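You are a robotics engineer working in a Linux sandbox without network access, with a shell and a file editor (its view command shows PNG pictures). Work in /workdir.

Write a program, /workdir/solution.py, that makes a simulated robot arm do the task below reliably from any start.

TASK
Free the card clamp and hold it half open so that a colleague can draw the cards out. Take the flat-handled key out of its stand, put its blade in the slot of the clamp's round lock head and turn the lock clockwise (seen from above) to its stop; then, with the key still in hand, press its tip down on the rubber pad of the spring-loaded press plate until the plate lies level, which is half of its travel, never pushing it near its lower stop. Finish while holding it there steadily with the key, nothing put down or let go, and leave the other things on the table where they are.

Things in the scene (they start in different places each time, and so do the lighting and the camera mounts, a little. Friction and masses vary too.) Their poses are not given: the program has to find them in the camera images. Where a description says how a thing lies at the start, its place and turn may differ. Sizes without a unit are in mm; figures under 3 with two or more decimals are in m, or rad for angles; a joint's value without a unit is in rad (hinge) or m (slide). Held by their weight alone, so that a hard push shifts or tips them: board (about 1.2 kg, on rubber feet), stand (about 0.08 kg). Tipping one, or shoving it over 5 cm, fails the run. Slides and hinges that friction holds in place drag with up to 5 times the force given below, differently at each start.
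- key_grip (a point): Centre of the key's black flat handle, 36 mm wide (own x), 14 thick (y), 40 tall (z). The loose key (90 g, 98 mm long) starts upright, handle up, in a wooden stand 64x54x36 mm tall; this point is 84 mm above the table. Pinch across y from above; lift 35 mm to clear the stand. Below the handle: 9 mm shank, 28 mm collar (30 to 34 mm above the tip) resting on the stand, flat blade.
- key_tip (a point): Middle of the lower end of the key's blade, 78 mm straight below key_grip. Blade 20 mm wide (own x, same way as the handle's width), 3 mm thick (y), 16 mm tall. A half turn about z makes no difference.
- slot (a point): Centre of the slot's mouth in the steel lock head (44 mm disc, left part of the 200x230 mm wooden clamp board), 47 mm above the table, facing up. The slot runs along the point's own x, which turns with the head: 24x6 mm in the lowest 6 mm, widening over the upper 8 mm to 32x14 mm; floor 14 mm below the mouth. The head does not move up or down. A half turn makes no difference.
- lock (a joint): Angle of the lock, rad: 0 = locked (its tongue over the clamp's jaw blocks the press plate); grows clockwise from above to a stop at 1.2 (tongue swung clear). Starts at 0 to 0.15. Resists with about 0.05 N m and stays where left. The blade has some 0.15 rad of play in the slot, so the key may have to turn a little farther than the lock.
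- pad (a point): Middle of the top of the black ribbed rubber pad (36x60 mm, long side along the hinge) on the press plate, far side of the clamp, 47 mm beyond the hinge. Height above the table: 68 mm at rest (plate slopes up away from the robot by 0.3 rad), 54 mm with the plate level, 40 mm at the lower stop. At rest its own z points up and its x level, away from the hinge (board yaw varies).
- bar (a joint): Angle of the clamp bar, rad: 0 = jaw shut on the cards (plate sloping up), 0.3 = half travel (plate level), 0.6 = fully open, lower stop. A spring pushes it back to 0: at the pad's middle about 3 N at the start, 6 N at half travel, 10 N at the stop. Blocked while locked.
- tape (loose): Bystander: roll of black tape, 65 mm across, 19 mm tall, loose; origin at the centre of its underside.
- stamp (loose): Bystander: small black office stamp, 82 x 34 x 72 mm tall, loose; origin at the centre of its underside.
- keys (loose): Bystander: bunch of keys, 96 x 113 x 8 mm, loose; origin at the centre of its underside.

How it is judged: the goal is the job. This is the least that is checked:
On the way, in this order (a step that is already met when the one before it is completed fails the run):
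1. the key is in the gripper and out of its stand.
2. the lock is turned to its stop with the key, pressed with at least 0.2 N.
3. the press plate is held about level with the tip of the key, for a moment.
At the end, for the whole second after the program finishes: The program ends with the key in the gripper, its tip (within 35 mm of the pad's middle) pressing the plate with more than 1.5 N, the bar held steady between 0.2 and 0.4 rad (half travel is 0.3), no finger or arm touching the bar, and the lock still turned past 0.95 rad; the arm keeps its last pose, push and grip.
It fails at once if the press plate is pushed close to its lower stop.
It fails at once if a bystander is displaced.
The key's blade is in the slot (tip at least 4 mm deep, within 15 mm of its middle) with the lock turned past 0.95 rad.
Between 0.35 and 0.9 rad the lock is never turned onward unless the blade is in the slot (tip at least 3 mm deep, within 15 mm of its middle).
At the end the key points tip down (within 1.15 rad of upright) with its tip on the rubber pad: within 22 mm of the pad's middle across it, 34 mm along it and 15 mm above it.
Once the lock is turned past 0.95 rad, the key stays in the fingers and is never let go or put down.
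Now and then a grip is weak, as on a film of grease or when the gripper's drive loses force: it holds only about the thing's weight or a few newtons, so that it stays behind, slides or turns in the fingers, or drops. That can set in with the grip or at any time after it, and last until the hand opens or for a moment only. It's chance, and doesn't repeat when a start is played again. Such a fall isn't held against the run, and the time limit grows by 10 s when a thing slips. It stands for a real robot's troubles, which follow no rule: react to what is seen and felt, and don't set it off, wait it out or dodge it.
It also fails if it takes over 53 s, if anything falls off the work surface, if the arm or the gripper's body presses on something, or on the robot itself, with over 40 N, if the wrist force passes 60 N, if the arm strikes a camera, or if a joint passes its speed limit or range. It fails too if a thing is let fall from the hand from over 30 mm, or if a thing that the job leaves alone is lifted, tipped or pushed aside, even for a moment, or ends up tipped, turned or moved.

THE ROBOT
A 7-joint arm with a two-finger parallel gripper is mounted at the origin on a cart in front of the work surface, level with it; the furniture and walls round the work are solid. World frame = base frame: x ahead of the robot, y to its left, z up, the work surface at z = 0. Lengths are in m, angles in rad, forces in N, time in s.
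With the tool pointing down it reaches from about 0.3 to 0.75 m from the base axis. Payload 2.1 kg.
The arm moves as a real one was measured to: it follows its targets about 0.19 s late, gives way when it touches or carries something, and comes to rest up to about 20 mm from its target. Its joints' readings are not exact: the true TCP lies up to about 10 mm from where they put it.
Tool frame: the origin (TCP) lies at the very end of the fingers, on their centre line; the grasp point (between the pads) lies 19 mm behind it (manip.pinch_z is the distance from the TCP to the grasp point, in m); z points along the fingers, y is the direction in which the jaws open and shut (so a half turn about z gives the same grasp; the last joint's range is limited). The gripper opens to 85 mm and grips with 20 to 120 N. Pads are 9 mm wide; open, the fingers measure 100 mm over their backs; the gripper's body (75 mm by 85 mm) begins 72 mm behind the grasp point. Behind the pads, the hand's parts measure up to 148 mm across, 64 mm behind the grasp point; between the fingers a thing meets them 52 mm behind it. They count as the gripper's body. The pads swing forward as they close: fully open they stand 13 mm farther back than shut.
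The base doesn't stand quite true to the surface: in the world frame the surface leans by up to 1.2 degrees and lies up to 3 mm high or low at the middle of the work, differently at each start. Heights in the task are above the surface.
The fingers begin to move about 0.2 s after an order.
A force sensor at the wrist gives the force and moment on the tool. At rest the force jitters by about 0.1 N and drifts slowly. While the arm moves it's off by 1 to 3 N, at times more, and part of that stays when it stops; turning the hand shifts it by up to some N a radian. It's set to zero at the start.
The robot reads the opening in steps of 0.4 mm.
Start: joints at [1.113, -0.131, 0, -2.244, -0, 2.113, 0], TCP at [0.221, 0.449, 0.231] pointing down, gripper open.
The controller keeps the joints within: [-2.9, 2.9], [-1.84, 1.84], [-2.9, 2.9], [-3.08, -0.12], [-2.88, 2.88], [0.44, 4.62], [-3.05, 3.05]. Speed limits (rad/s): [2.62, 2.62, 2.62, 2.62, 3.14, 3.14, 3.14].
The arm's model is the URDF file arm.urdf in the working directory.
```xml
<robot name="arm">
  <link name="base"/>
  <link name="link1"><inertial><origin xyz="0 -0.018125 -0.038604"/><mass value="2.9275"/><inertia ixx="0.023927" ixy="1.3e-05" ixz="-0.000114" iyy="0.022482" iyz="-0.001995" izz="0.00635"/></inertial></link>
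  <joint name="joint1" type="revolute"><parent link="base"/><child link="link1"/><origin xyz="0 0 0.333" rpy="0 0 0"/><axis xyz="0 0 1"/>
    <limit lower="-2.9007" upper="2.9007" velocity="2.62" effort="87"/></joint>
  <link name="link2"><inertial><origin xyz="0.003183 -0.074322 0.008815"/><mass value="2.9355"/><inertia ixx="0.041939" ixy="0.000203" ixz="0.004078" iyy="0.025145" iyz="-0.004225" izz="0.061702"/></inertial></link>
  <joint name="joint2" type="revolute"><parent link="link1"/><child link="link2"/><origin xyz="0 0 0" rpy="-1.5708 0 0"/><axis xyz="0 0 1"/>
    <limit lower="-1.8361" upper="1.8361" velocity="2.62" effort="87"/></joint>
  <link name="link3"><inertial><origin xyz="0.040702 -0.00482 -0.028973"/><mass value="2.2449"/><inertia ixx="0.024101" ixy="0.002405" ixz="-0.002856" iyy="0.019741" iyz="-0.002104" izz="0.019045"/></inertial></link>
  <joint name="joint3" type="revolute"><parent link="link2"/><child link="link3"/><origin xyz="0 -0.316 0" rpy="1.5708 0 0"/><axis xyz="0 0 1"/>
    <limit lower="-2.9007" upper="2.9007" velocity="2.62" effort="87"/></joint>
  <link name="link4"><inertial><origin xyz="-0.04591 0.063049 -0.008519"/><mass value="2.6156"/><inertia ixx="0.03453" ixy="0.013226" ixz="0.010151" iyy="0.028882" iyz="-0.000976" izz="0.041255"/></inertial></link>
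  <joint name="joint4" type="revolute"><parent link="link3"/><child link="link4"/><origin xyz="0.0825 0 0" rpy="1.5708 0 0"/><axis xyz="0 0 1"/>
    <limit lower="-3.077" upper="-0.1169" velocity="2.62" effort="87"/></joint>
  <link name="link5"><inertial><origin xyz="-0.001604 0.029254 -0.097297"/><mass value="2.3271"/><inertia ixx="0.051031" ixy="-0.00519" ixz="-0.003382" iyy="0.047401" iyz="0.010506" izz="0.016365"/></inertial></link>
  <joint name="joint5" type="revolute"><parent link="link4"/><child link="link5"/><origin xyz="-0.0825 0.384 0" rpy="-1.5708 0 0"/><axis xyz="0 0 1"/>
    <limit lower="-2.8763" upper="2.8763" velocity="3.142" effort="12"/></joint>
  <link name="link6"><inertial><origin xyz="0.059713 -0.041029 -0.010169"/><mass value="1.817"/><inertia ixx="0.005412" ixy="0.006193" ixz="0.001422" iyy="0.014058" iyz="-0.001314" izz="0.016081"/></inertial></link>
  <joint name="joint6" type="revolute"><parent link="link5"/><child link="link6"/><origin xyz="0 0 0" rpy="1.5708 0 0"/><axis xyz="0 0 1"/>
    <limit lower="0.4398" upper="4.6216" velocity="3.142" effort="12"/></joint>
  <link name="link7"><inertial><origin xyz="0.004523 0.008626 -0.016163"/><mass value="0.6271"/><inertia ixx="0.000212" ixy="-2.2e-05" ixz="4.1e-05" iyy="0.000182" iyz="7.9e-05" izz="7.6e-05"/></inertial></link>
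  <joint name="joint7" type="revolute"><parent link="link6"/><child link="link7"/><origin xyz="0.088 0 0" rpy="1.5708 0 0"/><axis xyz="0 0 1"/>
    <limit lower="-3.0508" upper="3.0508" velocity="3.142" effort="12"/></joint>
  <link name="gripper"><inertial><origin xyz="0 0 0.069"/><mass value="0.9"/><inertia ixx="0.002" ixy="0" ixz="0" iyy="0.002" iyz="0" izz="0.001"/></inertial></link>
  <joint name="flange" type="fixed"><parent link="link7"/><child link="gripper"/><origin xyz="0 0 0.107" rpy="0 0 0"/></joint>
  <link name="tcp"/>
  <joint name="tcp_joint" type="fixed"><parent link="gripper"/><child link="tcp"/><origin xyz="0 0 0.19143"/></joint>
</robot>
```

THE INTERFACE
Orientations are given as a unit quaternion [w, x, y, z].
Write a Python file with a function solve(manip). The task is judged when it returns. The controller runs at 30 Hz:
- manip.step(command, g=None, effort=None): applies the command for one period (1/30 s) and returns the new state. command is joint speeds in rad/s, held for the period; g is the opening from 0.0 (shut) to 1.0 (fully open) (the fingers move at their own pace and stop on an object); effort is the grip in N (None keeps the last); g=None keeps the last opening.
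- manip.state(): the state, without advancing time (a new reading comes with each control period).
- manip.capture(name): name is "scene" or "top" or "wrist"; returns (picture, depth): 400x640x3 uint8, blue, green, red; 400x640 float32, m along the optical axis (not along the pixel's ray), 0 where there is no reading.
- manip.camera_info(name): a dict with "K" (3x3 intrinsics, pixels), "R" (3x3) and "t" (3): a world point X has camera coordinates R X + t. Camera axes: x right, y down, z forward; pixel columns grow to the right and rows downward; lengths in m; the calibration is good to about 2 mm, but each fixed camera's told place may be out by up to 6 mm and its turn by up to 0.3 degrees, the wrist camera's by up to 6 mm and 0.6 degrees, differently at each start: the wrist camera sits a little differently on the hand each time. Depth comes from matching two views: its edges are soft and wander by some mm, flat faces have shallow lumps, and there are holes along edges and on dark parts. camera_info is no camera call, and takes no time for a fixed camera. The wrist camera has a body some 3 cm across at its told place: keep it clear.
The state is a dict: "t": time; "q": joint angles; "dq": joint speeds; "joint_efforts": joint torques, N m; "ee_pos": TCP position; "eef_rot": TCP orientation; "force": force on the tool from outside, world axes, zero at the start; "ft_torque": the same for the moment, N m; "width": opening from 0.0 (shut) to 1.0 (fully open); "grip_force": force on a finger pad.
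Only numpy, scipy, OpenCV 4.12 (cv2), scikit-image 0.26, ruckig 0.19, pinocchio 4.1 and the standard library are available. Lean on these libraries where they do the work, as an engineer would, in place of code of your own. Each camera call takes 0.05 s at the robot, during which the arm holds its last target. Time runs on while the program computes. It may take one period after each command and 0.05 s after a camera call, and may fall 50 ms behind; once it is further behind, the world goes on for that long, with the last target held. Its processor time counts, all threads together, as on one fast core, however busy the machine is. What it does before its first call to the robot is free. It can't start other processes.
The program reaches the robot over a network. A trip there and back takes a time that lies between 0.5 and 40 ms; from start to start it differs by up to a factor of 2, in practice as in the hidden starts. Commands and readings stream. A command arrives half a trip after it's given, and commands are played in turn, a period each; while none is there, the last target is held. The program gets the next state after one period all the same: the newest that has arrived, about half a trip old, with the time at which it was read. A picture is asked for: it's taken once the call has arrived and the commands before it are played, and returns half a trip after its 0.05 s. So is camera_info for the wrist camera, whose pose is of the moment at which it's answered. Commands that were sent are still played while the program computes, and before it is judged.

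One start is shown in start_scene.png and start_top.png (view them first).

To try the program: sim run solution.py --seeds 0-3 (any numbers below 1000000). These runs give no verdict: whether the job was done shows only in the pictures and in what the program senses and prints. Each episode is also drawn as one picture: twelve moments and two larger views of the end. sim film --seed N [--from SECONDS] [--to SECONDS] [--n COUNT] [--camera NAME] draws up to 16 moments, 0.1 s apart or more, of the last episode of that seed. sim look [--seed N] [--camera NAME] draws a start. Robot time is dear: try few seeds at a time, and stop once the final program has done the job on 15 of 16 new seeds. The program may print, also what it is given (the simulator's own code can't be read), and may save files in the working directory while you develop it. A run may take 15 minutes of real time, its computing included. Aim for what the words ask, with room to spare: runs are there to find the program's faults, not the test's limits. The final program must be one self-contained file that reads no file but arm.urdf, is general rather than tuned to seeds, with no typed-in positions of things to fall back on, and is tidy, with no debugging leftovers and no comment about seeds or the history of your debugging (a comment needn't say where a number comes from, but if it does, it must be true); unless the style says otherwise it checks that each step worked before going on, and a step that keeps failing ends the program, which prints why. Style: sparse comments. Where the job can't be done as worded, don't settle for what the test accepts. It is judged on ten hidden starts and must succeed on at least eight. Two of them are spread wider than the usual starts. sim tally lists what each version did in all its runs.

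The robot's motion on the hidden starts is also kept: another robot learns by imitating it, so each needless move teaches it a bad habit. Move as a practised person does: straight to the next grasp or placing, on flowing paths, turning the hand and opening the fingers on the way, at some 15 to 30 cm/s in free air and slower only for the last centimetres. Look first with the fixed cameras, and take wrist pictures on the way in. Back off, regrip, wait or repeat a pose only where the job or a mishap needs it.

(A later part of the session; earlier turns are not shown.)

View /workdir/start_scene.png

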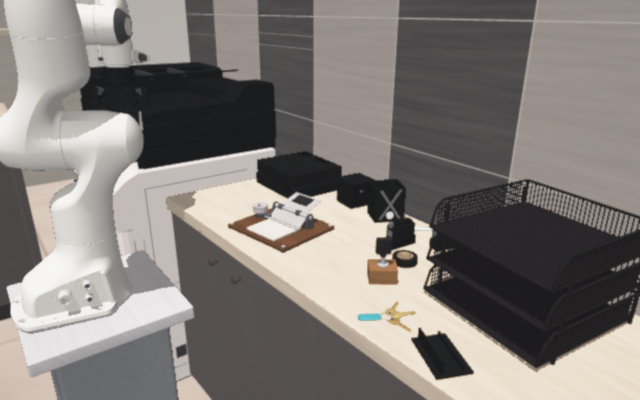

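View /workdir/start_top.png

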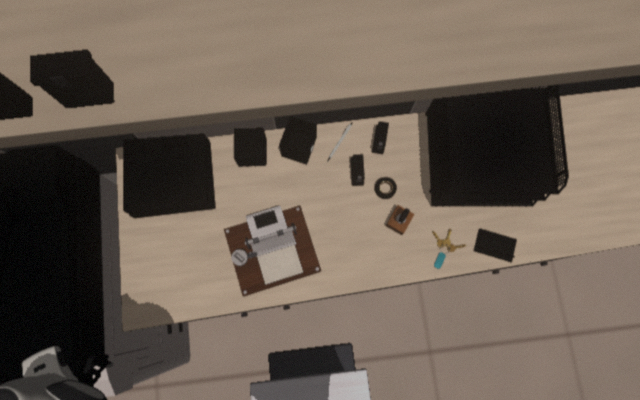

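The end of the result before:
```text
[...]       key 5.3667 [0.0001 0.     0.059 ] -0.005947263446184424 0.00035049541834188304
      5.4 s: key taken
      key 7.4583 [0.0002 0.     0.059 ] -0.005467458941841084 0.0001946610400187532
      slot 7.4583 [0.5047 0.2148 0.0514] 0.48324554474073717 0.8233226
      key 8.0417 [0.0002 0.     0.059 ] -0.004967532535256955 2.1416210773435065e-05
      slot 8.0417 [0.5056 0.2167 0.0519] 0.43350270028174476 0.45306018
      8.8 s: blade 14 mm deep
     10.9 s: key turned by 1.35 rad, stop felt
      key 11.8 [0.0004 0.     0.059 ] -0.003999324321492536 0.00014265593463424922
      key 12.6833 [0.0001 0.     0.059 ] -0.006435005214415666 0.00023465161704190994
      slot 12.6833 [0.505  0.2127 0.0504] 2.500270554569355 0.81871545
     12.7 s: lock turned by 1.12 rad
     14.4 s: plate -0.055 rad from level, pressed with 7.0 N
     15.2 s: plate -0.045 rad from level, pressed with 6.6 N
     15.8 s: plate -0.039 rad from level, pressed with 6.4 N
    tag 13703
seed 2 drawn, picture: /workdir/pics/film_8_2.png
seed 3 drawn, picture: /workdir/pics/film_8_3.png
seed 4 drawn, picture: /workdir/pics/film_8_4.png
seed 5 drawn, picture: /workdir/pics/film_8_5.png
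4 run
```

```bash
cd /workdir; python dev/show.py 51328 2 14.5 3
```

View /workdir/m.png

```text
2.04 [385.7  53.6 112.8] [-11.6  18.8  -1.2] yaw 0.246 0.275 F [-0.   0.7  0.1] T [ 5. -3. -1.] w 81.4 g 0 [ 0.6 -0.7  0.8]
2.14 [397.5  28.2 109.5] [-10.7  19.1  -1. ] yaw 0.193 0.221 F [-0.3  2.1 -0. ] T [ 5. -2. -1.] w 66.8 g 0 [ 0.7 -0.7  0.9]
2.24 [409.1   2.7 106.3] [-10.1  19.   -0.8] yaw 0.139 0.168 F [-0.2  0.6 -0.1] T [ 4. -3. -1.] w 51.9 g 0 [ 0.8 -0.8  1. ]
2.34 [420.2 -23.  103. ] [-9.9 18.9 -0.6] yaw 0.086 0.115 F [ 0.   0.9 -0.1] T [ 5. -3. -1.] w 46.9 g 0 [ 0.8 -0.8  1.1]
2.44 [431.1 -48.7  99.6] [-9.8 18.3 -0.6] yaw 0.033 0.062 F [0.  0.6 0.1] T [ 4. -3. -1.] w 46.9 g 0 [ 0.9 -0.9  1.2]
2.54 [441.8 -73.8  96.4] [-8.6 15.7 -0.8] yaw -0.014 0.010 F [-0.4  0.2  0.1] T [ 0. -4. -1.] w 46.9 g 0 [ 0.9 -0.9  1.3]
2.69 [ 455.6 -104.5   92.4] [-2.2  2.3 -2.3] yaw -0.050 -0.050 F [ 0.6 -0.2  0.1] T [-5. -7. -1.] w 46.9 g 0 [ 1.  -1.   1.4]
2.79 [ 460.8 -115.5   90.7] [-2.   2.3 -1.5] yaw -0.072 -0.070 F [ 0.1 -0.2  0. ] T [-4. -6. -1.] w 46.9 g 0 [ 1.  -1.   1.4]
2.89 [ 463.5 -119.8   88.9] [-2.7  3.9  2.2] yaw -0.080 -0.077 F [0.3 1.  0.8] T [ 3. -4. -1.] w 46.9 g 0 [ 0.9 -0.6  1.8]
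2.99 [ 465.4 -122.4   83.7] [-3.7  4.4  6.1] yaw -0.077 -0.081 F [0.2 1.3 0.7] T [ 5. -2. -1.] w 46.9 g 0 [ 1.  -0.7  2. ]
3.09 [ 467.5 -125.4   74. ] [-4.6  3.6  6.8] yaw -0.071 -0.079 F [-0.2  0.9 -0.1] T [ 7. -1.  0.] w 46.9 g 0 [ 1.2 -1.   2. ]
3.25 [ 471.4 -131.3   56.3] [-3.2 -0.3 -1.7] yaw -0.065 -0.068 F [ 0.4  1.  -0.8] T [ 3. -4. -1.] w 46.9 g 0 [ 1.4 -1.1  2. ]
3.35 [ 473.2 -133.5   49.3] [-2.8 -1.5 -2.5] yaw -0.063 -0.065 F [ 0.6  0.8 -0.5] T [ 2. -4. -1.] w 46.9 g 0 [ 1.4 -1.1  2. ]
3.45 [ 474.8 -133.9   46.9] [-1.4 -1.8  1.4] yaw -0.062 -0.064 F [0.7 0.7 0.1] T [ 6. -3. -1.] w 46.9 g 0 [ 1.7 -0.8  3. ]
3.55 [ 476.5 -134.    44.4] [ 0.6 -2.2  7.8] yaw -0.064 -0.063 F [0.4 0.7 1.1] T [ 4. -4. -0.] w 46.9 g 0 [ 1.7 -0.5  3.2]
3.65 [ 476.8 -133.4   36.5] [ 1.3 -1.9  9.9] yaw -0.065 -0.061 F [ 0.1  1.3 -0.1] T [ 6. -4. -1.] w 46.9 g 0 [ 1.6 -0.3  2.9]
3.75 [ 475.6 -132.3   24.9] [ 0.4 -1.2  7.7] yaw -0.066 -0.060 F [0.1 1.  0.4] T [ 7. -2. -1.] w 46.9 g 0 [ 1.5 -0.1  2.5]
3.85 [ 474.3 -131.7   13.7] [-0.7 -0.8  2.7] yaw -0.067 -0.059 F [-0.2  1.  -0.4] T [ 8. -1. -1.] w 46.9 g 0 [1.6 0.  2.4]
3.95 [ 473.8 -131.6    7. ] [-1.1 -0.8 -2. ] yaw -0.067 -0.060 F [-0.4  0.9 -1.2] T [ 6.  0. -1.] w 46.9 g 0 [1.8 0.2 2.8]
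4.05 [ 474.1 -131.7    6.2] [-0.8 -0.9 -2.7] yaw -0.067 -0.061 F [-0.   0.9 -0.2] T [ 7.  1. -0.] w 46.9 g 0 [2.1 0.4 3.6]
4.15 [ 474.7 -131.9    6.7] [-0.2 -1.1 -2.2] yaw -0.067 -0.061 F [ 0.   0.8 -0.1] T [ 6. -2. -1.] w 43.4 g 0 [2.2 0.6 4.2]
4.25 [ 475.4 -132.     7.5] [ 0.5 -1.3 -1.4] yaw -0.067 -0.062 F [ 0.2  0.7 -0.2] T [ 6. -2. -1.] w 28.4 g 0 [2.2 0.9 4.7]
4.35 [ 476.  -132.2    8.4] [ 1.1 -1.4 -0.5] yaw -0.067 -0.062 F [ 0.2  0.6 -0.2] T [ 2. -4. -1.] w 13.9 g 22 [2.1 1.2 5. ]
4.45 [ 476.3 -132.2    8.8] [ 1.4 -1.5 -0.2] yaw -0.067 -0.063 F [-0.2  1.  -1.3] T [11.  2. -1.] w 12.1 g 78 [1.8 1.5 5. ]
4.55 [ 476.3 -132.2    8.9] [ 1.4 -1.5 -2.4] yaw -0.067 -0.063 F [ 0.2  1.  -1.3] T [ 9. -2. -0.] w 12.1 g 79 [1.6 1.8 5.1]
4.65 [ 476.8 -132.4   10.6] [ 1.9 -1.6 -7.7] yaw -0.067 -0.063 F [ 0.4  0.8 -2.2] T [ 6. -2. -1.] w 14.2 g 16 [1.4 2.1 5.2]
4.75 [ 476.7 -132.3   18. ] [  1.8  -1.5 -12.6] yaw -0.067 -0.064 F [ 0.4  0.5 -2.1] T [ 6.  1. -1.] w 14.2 g 15 [1.2 2.2 5.5]
4.90 [ 477.2 -132.2   41.3] [ 2.1 -1.4 -4.3] yaw -0.067 -0.064 F [ 0.5  1.1 -1.3] T [ 6.  0. -0.] w 14.2 g 15 [1.2 2.3 5.7]
5.00 [ 478.2 -132.3   57.2] [ 2.9 -2.  -3.5] yaw -0.066 -0.064 F [ 0.2  1.1 -0.3] T [ 6. -3. -1.] w 14.2 g 15 [1.2 2.3 5.7]
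5.10 [ 477.8 -131.4   68.7] [ 0.9 -4.2 -6.7] yaw -0.060 -0.063 F [-0.1  0.7 -1.5] T [-1.  3. -2.] w 14.2 g 15 [1.  2.4 5.3]
5.20 [ 478.5 -126.3   79.1] [-2.5 -7.4 -8.6] yaw -0.044 -0.056 F [-0.6 -0.4 -1.6] T [-6.  6. -1.] w 14.2 g 15 [0.9 2.5 5.2]
5.30 [ 483.4 -114.8   88.8] [ -5.  -10.5  -6. ] yaw -0.016 -0.036 F [-0.6 -0.  -0.5] T [-8.  5. -2.] w 14.2 g 15 [0.9 2.5 5.3]
5.40 [491.6 -96.8  95.3] [ -7.1 -12.9  -1.4] yaw 0.023 -0.003 F [-0.7 -0.3 -0.5] T [-5.  3. -1.] w 14.2 g 15 [0.9 2.5 5.3]
5.50 [502.  -73.8  97.1] [ -8.8 -13.8   1. ] yaw 0.069 0.041 F [-0.3  0.4 -0.9] T [ 0.  3. -0.] w 14.2 g 15 [0.9 2.5 5.3]
5.60 [514.3 -49.   95.8] [ -9.  -14.    0.4] yaw 0.117 0.089 F [ 0.4  1.1 -1.1] T [ 5.  0. -1.] w 14.2 g 15 [0.9 2.4 5.3]
5.70 [527.2 -24.8  93.9] [ -8.7 -14.9  -0.8] yaw 0.166 0.137 F [ 0.4  0.3 -0.3] T [ 5. -1. -0.] w 14.2 g 15 [1.  2.3 5.3]
5.80 [539.9  -1.1  92.4] [ -8.6 -16.2  -1.6] yaw 0.214 0.182 F [ 0.4  0.5 -0.4] T [ 2. -0. -1.] w 14.2 g 15 [1.  2.3 5.4]
5.90 [552.6  23.1  91.6] [ -8.5 -17.   -1.6] yaw 0.262 0.226 F [-0.5 -0.1 -1.2] T [ 2.  0. -1.] w 14.2 g 15 [1.  2.3 5.4]
6.00 [565.2  48.1  91.2] [ -8.5 -16.9  -1.3] yaw 0.310 0.270 F [-0.2 -0.2 -1.2] T [ 3.  0. -1.] w 14.2 g 15 [1.  2.3 5.5]
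6.10 [577.7  73.4  90.9] [ -8.6 -16.5  -0.9] yaw 0.358 0.318 F [-0.3  0.9 -1. ] T [ 3.  0. -1.] w 14.2 g 15 [1.  2.3 5.6]
6.20 [590.   98.3  90.4] [ -7.8 -14.6  -0.7] yaw 0.402 0.366 F [ 0.2  1.6 -0.8] T [ 8. -1. -0.] w 14.2 g 15 [1.  2.3 5.6]
6.36 [607.5 131.4  89.5] [ 0.2  0.  -1. ] yaw 0.437 0.428 F [-0.2  2.  -1.2] T [19. -6.  1.] w 14.2 g 15 [1.  2.3 5.6]
6.46 [613.9 141.9  88.3] [ 0.2 -2.   0.4] yaw 0.450 0.445 F [ 0.   1.3 -1.3] T [12. -2.  0.] w 14.2 g 15 [0.8 2.  5.7]
6.56 [617.6 146.4  85.7] [ 0.1 -4.7  4.2] yaw 0.432 0.450 F [ 0.4  0.9 -0.1] T [ 4. -3. -0.] w 14.2 g 15 [0.4 1.6 5.8]
6.66 [617.5 148.9  79. ] [-2.  -5.4  6.5] yaw 0.393 0.427 F [-0.   0.1 -0.4] T [-0. -1. -0.] w 14.2 g 15 [0.2 1.8 5.8]
6.76 [616.5 151.8  69.7] [-4.  -3.9  5.7] yaw 0.353 0.380 F [-0.3  0.8 -1.5] T [1. 1. 0.] w 14.2 g 15 [0.4 2.3 5.8]
6.91 [618.  157.8  58.3] [-2.8  1.5 -0.5] yaw 0.328 0.323 F [ 0.4  1.2 -1.9] T [ 7. -1. -1.] w 14.2 g 15 [0.8 2.6 5.8]
7.01 [618.7 159.8  55.9] [-2.2  3.3 -0.4] yaw 0.322 0.312 F [ 0.   1.2 -1.7] T [10.  0. -1.] w 14.2 g 15 [0.8 2.6 5.8]
7.11 [619.5 159.4  55.8] [-1.5  2.9  3.1] yaw 0.325 0.311 F [-0.2  0.6 -0.8] T [ 4. -0. -0.] w 14.2 g 15 [1.2 1.9 6. ]
7.21 [620.4 158.2  53.6] [-0.6  1.9  4.8] yaw 0.328 0.313 F [ 0.1  0.4 -0.7] T [ 3. -1. -0.] w 14.2 g 15 [1.4 1.3 5.8]
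7.31 [621.  156.6  49.2] [-0.   0.3  4.5] yaw 0.332 0.319 F [ 0.7  0.5 -0.6] T [ 1. -0. -0.] w 14.2 g 15 [1.4 1.  5.3]
7.41 [621.  155.6  43.9] [-0.1 -0.6  3.2] yaw 0.335 0.326 F [ 0.1  0.4 -1.3] T [ 0. -0. -1.] w 14.2 g 15 [1.4 1.1 5. ]
7.51 [620.8 155.5  38.8] [-0.4 -0.6  2.1] yaw 0.338 0.331 F [-0.1  0.3 -1.1] T [ 0.  1. -1.] w 14.2 g 15 [1.4 1.2 5. ]
7.61 [620.8 155.5  34.3] [-0.4 -0.6  1.6] yaw 0.342 0.336 F [-0.   0.6 -1.1] T [ 3.  2. -0.] w 14.2 g 15 [1.5 1.3 5.1]
7.71 [622.  155.8  32.3] [ 0.7 -0.2  3.1] yaw 0.345 0.340 F [-1.4  1.   6.1] T [23. 57.  1.] w 12.1 g 79 [1.5 1.4 5.3]
7.81 [622.6 156.   32.5] [ 1.3 -0.   3.3] yaw 0.341 0.343 F [-0.8  1.2  2.6] T [23. 31.  0.] w 12.1 g 79 [1.5 1.4 5.3]
7.91 [622.6 156.   32.5] [ 1.3 -0.   3.2] yaw 0.318 0.343 F [-0.9  1.4  2.4] T [28. 34.  0.] w 12.1 g 79 [1.5 1.4 5.3]
8.01 [622.6 156.   32.5] [1.3 0.  3.1] yaw 0.261 0.321 F [-0.6  2.2  2.3] T [51. 24.  1.] w 12.1 g 79 [1.5 1.4 5.3]
8.11 [622.5 156.5  32.5] [1.2 0.5 3. ] yaw 0.169 0.256 F [-0.6  1.9  1.8] T [53. 11.  0.] w 12.1 g 79 [1.5 1.4 5.3]
8.21 [622.3 157.1  32.5] [1.  1.1 2.7] yaw 0.049 0.153 F [0.5 0.3 2. ] T [-9. -5.  6.] w 12.1 g 79 [1.5 1.4 5.3]
8.31 [622.4 157.   32.5] [1.1 1.  2.5] yaw -0.080 0.024 F [ 0.4 -0.6  2.6] T [-54.  -0.   6.] w 12.1 g 79 [1.5 1.4 5.3]
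8.41 [622.5 156.6  32.5] [1.2 0.6 2.2] yaw -0.210 -0.111 F [-1.6 -1.2  2.5] T [-63.  24.   6.] w 12.1 g 79 [1.5 1.4 5.3]
8.51 [622.6 156.3  32.5] [1.3 0.3 2. ] yaw -0.340 -0.245 F [-2.5 -1.3  2.9] T [-75.  56.   8.] w 12.1 g 79 [1.5 1.4 5.3]
8.61 [622.6 155.9  32.5] [ 1.3 -0.1  1.7] yaw -0.468 -0.376 F [-2.2 -2.   3.6] T [-82.  73.   8.] w 12.1 g 79 [1.5 1.4 5.3]
8.71 [622.4 155.5  32.6] [ 1.1 -0.5  1.5] yaw -0.578 -0.503 F [-1.8 -1.   3.3] T [-76.  66.   7.] w 12.1 g 79 [1.5 1.4 5.3]
8.81 [622.3 155.2  32.6] [ 0.9 -0.8  1.4] yaw -0.655 -0.609 F [-1.6 -1.1  3.3] T [-74.  63.   7.] w 12.1 g 79 [1.5 1.4 5.3]
8.91 [622.1 155.1  32.5] [ 0.8 -0.9  1.2] yaw -0.697 -0.677 F [-1.7 -1.1  3.7] T [-81.  70.   7.] w 12.1 g 79 [1.5 1.4 5.3]
9.01 [622.1 155.   32.5] [ 0.8 -1.   1.2] yaw -0.717 -0.709 F [-2.2 -1.8  3.7] T [-90.  80.   6.] w 12.1 g 79 [1.5 1.4 5.3]
9.11 [622.1 155.   32.5] [ 0.8 -1.   1.2] yaw -0.748 -0.721 F [-2.3 -1.9  4.1] T [-97.  86.   8.] w 12.1 g 79 [1.5 1.4 5.3]
9.21 [622.  155.   32.5] [ 0.7 -1.1  1.2] yaw -0.792 -0.752 F [-2.2 -1.6  4.4] T [-95.  83.   7.] w 12.1 g 79 [1.5 1.4 5.3]
9.31 [621.9 154.9  32.5] [ 0.6 -1.2  1.2] yaw -0.837 -0.798 F [-2.  -1.8  4.2] T [-98.  78.   7.] w 12.1 g 79 [1.5 1.4 5.3]
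9.41 [621.8 154.8  32.5] [ 0.5 -1.3  1.2] yaw -0.882 -0.844 F [-1.9 -1.5  4.2] T [-98.  76.   7.] w 12.1 g 79 [1.5 1.4 5.3]
9.51 [621.7 154.7  32.5] [ 0.4 -1.4  1.2] yaw -0.927 -0.889 F [-1.8 -2.   4.1] T [-98.  74.   7.] w 12.1 g 79 [1.5 1.4 5.3]
9.61 [621.6 154.6  32.5] [ 0.3 -1.4  1.2] yaw -0.972 -0.935 F [-1.5 -2.1  3.7] T [-98.  70.   7.] w 12.1 g 79 [1.5 1.4 5.3]
9.71 [621.5 154.5  32.6] [ 0.2 -1.5  1.3] yaw -1.017 -0.980 F [-1.6 -1.9  4.1] T [-98.  68.   7.] w 12.1 g 79 [1.5 1.4 5.3]
9.81 [621.3 154.4  32.6] [ 0.  -1.6  1.3] yaw -1.062 -1.025 F [-1.2 -2.1  3.6] T [-98.  64.   6.] w 12.1 g 79 [1.5 1.4 5.3]
9.91 [621.2 154.4  32.6] [-0.1 -1.6  1.3] yaw -1.107 -1.069 F [-1.8 -1.6  3.5] T [-90.  64.  20.] w 12.1 g 79 [1.5 1.4 5.3]
10.01 [621.1 154.3  32.6] [-0.2 -1.7  1.3] yaw -1.121 -1.110 F [-1.4 -1.5  3.2] T [-83.  61.  35.] w 12.1 g 80 [1.5 1.4 5.3]
10.11 [621.1 154.2  32.6] [-0.2 -1.8  1.3] yaw -1.107 -1.119 F [-1.6 -0.3  3. ] T [-50.  69.  35.] w 12.1 g 80 [1.5 1.4 5.3]
10.21 [621.1 154.2  32.6] [-0.2 -1.8  1.3] yaw -1.065 -1.101 F [-1.3  0.   3.1] T [-50.  64.  24.] w 12.1 g 79 [1.5 1.4 5.3]
10.31 [621.1 154.2  32.6] [-0.2 -1.8  1.3] yaw -1.008 -1.054 F [-0.7 -0.2  2.6] T [-38.  39.   8.] w 12.1 g 79 [1.5 1.4 5.3]
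10.41 [621.1 154.2  32.6] [-0.2 -1.8  1.3] yaw -0.956 -0.995 F [-0.3  0.6  1.6] T [-15.  10.  -1.] w 12.1 g 79 [1.5 1.4 5.3]
10.51 [621.1 154.2  32.6] [-0.2 -1.8  0.8] yaw -0.928 -0.944 F [-0.   0.8  1.5] T [-4.  3. -1.] w 12.1 g 79 [1.5 1.4 5.3]
10.61 [621.3 154.2  33. ] [-0.  -1.8 -2.3] yaw -0.923 -0.922 F [ 0.5  1.2 -1.3] T [ 7. -7. -1.] w 12.1 g 79 [1.5 1.4 5.3]
10.71 [622.5 154.7  35.6] [ 1.2 -1.3 -8.4] yaw -0.923 -0.921 F [-0.6  0.  -2.4] T [-35.  36.   1.] w 12.1 g 79 [1.5 1.4 5.3]
10.81 [623.5 155.1  43.6] [  2.2  -1.  -12.5] yaw -0.923 -0.920 F [ 0.6  0.7 -2.4] T [ 6. -7. -2.] w 12.1 g 79 [1.5 1.4 5.3]
10.96 [626.  156.6  65.4] [ 5.   0.2 -4.7] yaw -0.923 -0.920 F [ 1.2  1.1 -0.4] T [ 7. -8. -1.] w 12.1 g 79 [1.5 1.4 5.3]
11.06 [626.1 156.9  76.5] [ 4.2  2.6 -3.3] yaw -0.923 -0.920 F [ 0.3  2.  -0.2] T [ 8. -6. -1.] w 12.1 g 79 [1.3 1.4 5.1]
11.16 [625.6 155.9  82.5] [ 0.7  8.1 -1.9] yaw -0.923 -0.921 F [0.1 2.  0. ] T [15. -2. -2.] w 12.1 g 79 [0.8 1.3 4.9]
11.26 [626.6 149.4  83.9] [-4.1 14.1 -1.2] yaw -0.923 -0.928 F [-0.2  3.  -0.7] T [22. -1. -2.] w 12.1 g 79 [0.6 1.  4.9]
11.36 [631.1 134.2  83.2] [-7.6 16.5 -1.4] yaw -0.923 -0.930 F [-0.7  2.3 -1.4] T [17. -0. -1.] w 12.1 g 79 [0.7 0.8 4.9]
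11.46 [640.  113.4  82.6] [-7.8 15.4 -1.6] yaw -0.923 -0.930 F [ 0.7  1.7 -1.2] T [ 8. -6. -2.] w 12.1 g 79 [0.8 0.6 5. ]
11.56 [650.4  91.1  82.3] [-6.4 12.7 -1.3] yaw -0.923 -0.929 F [ 0.2  0.9 -1.3] T [ 2. -9. -1.] w 12.1 g 79 [0.8 0.6 5.1]
11.66 [659.8  71.3  82. ] [-4.6  9.7 -1.2] yaw -0.923 -0.927 F [ 1.3  0.9 -1.3] T [ -1. -11.  -1.] w 12.1 g 79 [0.8 0.6 5.2]
11.82 [670.5  50.6  81.7] [ 0.9  0.3 -1.2] yaw -0.923 -0.924 F [ 1.2 -0.1 -1.2] T [ -5. -12.  -1.] w 12.1 g 79 [0.8 0.7 5.3]
11.92 [673.6  46.3  81.7] [ 1.4  2.  -0. ] yaw -0.923 -0.922 F [ 0.8  0.4 -0.7] T [  1. -10.  -1.] w 12.1 g 79 [0.8 0.7 5.3]
12.02 [673.7  46.1  80.6] [0.8 4.8 2.7] yaw -0.923 -0.922 F [ 0.6  1.2 -0.3] T [ 9. -9. -2.] w 12.1 g 79 [0.4 0.6 5.4]
12.12 [672.5  44.5  77. ] [-0.7  5.1  3.6] yaw -0.923 -0.923 F [ 0.7  1.5 -1. ] T [13. -7. -1.] w 12.1 g 79 [ 0.3 -0.1  5.4]
12.22 [671.7  40.5  72.5] [-1.6  2.4  2.1] yaw -0.923 -0.924 F [ 0.4  1.3 -1.4] T [10. -7. -1.] w 12.1 g 79 [ 0.5 -0.8  5.2]
12.32 [672.2  37.6  70.4] [-1.4 -0.3  2.8] yaw -0.923 -0.925 F [-0.3  2.4  1.3] T [62. 20. -1.] w 12.1 g 79 [ 0.7 -1.   5.2]
12.42 [672.5  37.5  69.6] [-1.4 -0.4  5. ] yaw -0.923 -0.925 F [-0.3  2.1  1.7] T [37. 19. -2.] w 12.1 g 79 [ 0.9 -0.9  4.8]
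12.52 [673.   37.6  68.1] [-1.2 -0.2  6.5] yaw -0.923 -0.925 F [-0.2  1.4  2.1] T [19. 18. -2.] w 12.1 g 79 [ 1.1 -0.8  4. ]
12.62 [673.8  37.6  65.6] [-0.7 -0.1  7. ] yaw -0.923 -0.925 F [-0.2  0.8  2.8] T [-14.  15.  -2.] w 12.1 g 79 [ 1.3 -0.7  2.9]
12.72 [674.7  37.6  62.1] [-0.2 -0.   6.5] yaw -0.923 -0.925 F [-0.   0.   3.7] T [-41.   4.  -2.] w 12.1 g 79 [ 1.3 -0.7  1.8]
12.82 [675.8  37.3  57.1] [ 0.6 -0.3  3.9] yaw -0.923 -0.925 F [0.8 0.  4.5] T [-36.  -8.  -2.] w 12.1 g 79 [ 1.3 -0.7  0.9]
12.92 [676.6  37.1  51.8] [ 1.3 -0.5 -0.7] yaw -0.923 -0.925 F [ 0.4 -0.1  5.4] T [-25.   0.  -1.] w 12.1 g 79 [ 1.3 -0.7  0.6]
13.02 [676.6  37.1  50.3] [ 1.4 -0.5 -2.3] yaw -0.923 -0.925 F [0.4 0.  6. ] T [-29.  -4.  -1.] w 12.1 g 79 [ 1.3 -0.7  1. ]
13.12 [676.6  37.1  50.3] [ 1.4 -0.5 -2.3] yaw -0.923 -0.925 F [ 0.2 -0.2  6.4] T [-32.   8.  -1.] w 12.1 g 79 [ 1.3 -0.7  1.6]
13.22 [676.6  37.1  50.3] [ 1.4 -0.5 -2.3] yaw -0.923 -0.925 F [ 0.2 -0.1  6.3] T [-30.   6.  -1.] w 12.1 g 79 [ 1.3 -0.7  2.1]
13.32 [676.7  37.1  50.3] [ 1.4 -0.5 -2.3] yaw -0.923 -0.925 F [ 0.2 -0.   6.4] T [-31.   7.  -1.] w 12.1 g 79 [ 1.3 -0.7  2.3]
13.42 [676.7  37.1  50.3] [ 1.4 -0.5 -2.2] yaw -0.923 -0.925 F [ 0.1 -0.   6.2] T [-31.   9.  -1.] w 12.1 g 79 [ 1.3 -0.7  2.3]
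13.57 [676.7  37.1  50.3] [ 1.4 -0.5 -2.4] yaw -0.923 -0.925 F [ 0.2 -0.1  6.2] T [-31.   8.  -1.] w 12.1 g 79 [ 1.3 -0.7  2.3]
13.67 [676.7  37.1  50.5] [ 1.5 -0.5 -3.3] yaw -0.923 -0.925 F [-0.2  0.   6. ] T [-31.  19.  -1.] w 12.1 g 79 [ 1.3 -0.7  2.5]
13.77 [676.9  37.1  51.4] [ 1.7 -0.5 -2.7] yaw -0.923 -0.925 F [-1.8 -0.2  5.9] T [-32.  72.  -0.] w 12.1 g 79 [ 1.3 -0.7  3.2]
13.87 [676.9  37.1  51.5] [ 1.7 -0.5 -2.6] yaw -0.923 -0.925 F [-1.4 -0.1  5.5] T [-30.  65.  -0.] w 12.1 g 79 [ 1.3 -0.7  3.8]
13.97 [676.9  37.1  51.5] [ 1.7 -0.5 -2.5] yaw -0.923 -0.925 F [-1.5 -0.   5.7] T [-31.  68.  -0.] w 12.1 g 79 [ 1.3 -0.7  4.5]
14.07 [676.9  37.1  51.6] [ 1.7 -0.5 -2.5] yaw -0.923 -0.925 F [-1.6 -0.1  5.6] T [-32.  73.  -1.] w 12.1 g 79 [ 1.3 -0.7  5.1]
14.17 [676.9  37.1  51.7] [ 1.7 -0.5 -2.4] yaw -0.923 -0.925 F [-1.8 -0.1  5.8] T [-31.  79.  -0.] w 12.1 g 79 [ 1.3 -0.7  5.1]
14.27 [676.9  37.1  51.7] [ 1.7 -0.5 -2.3] yaw -0.923 -0.925 F [-1.8  0.1  5.7] T [-31.  78.   0.] w 12.1 g 79 [ 1.3 -0.7  5.1]
14.42 [676.9  37.1  51.7] [ 1.7 -0.5 -2.5] yaw -0.923 -0.925 F [-1.7 -0.   5.6] T [-31.  77.  -1.] w 12.1 g 79 [ 1.3 -0.7  5.1]
```

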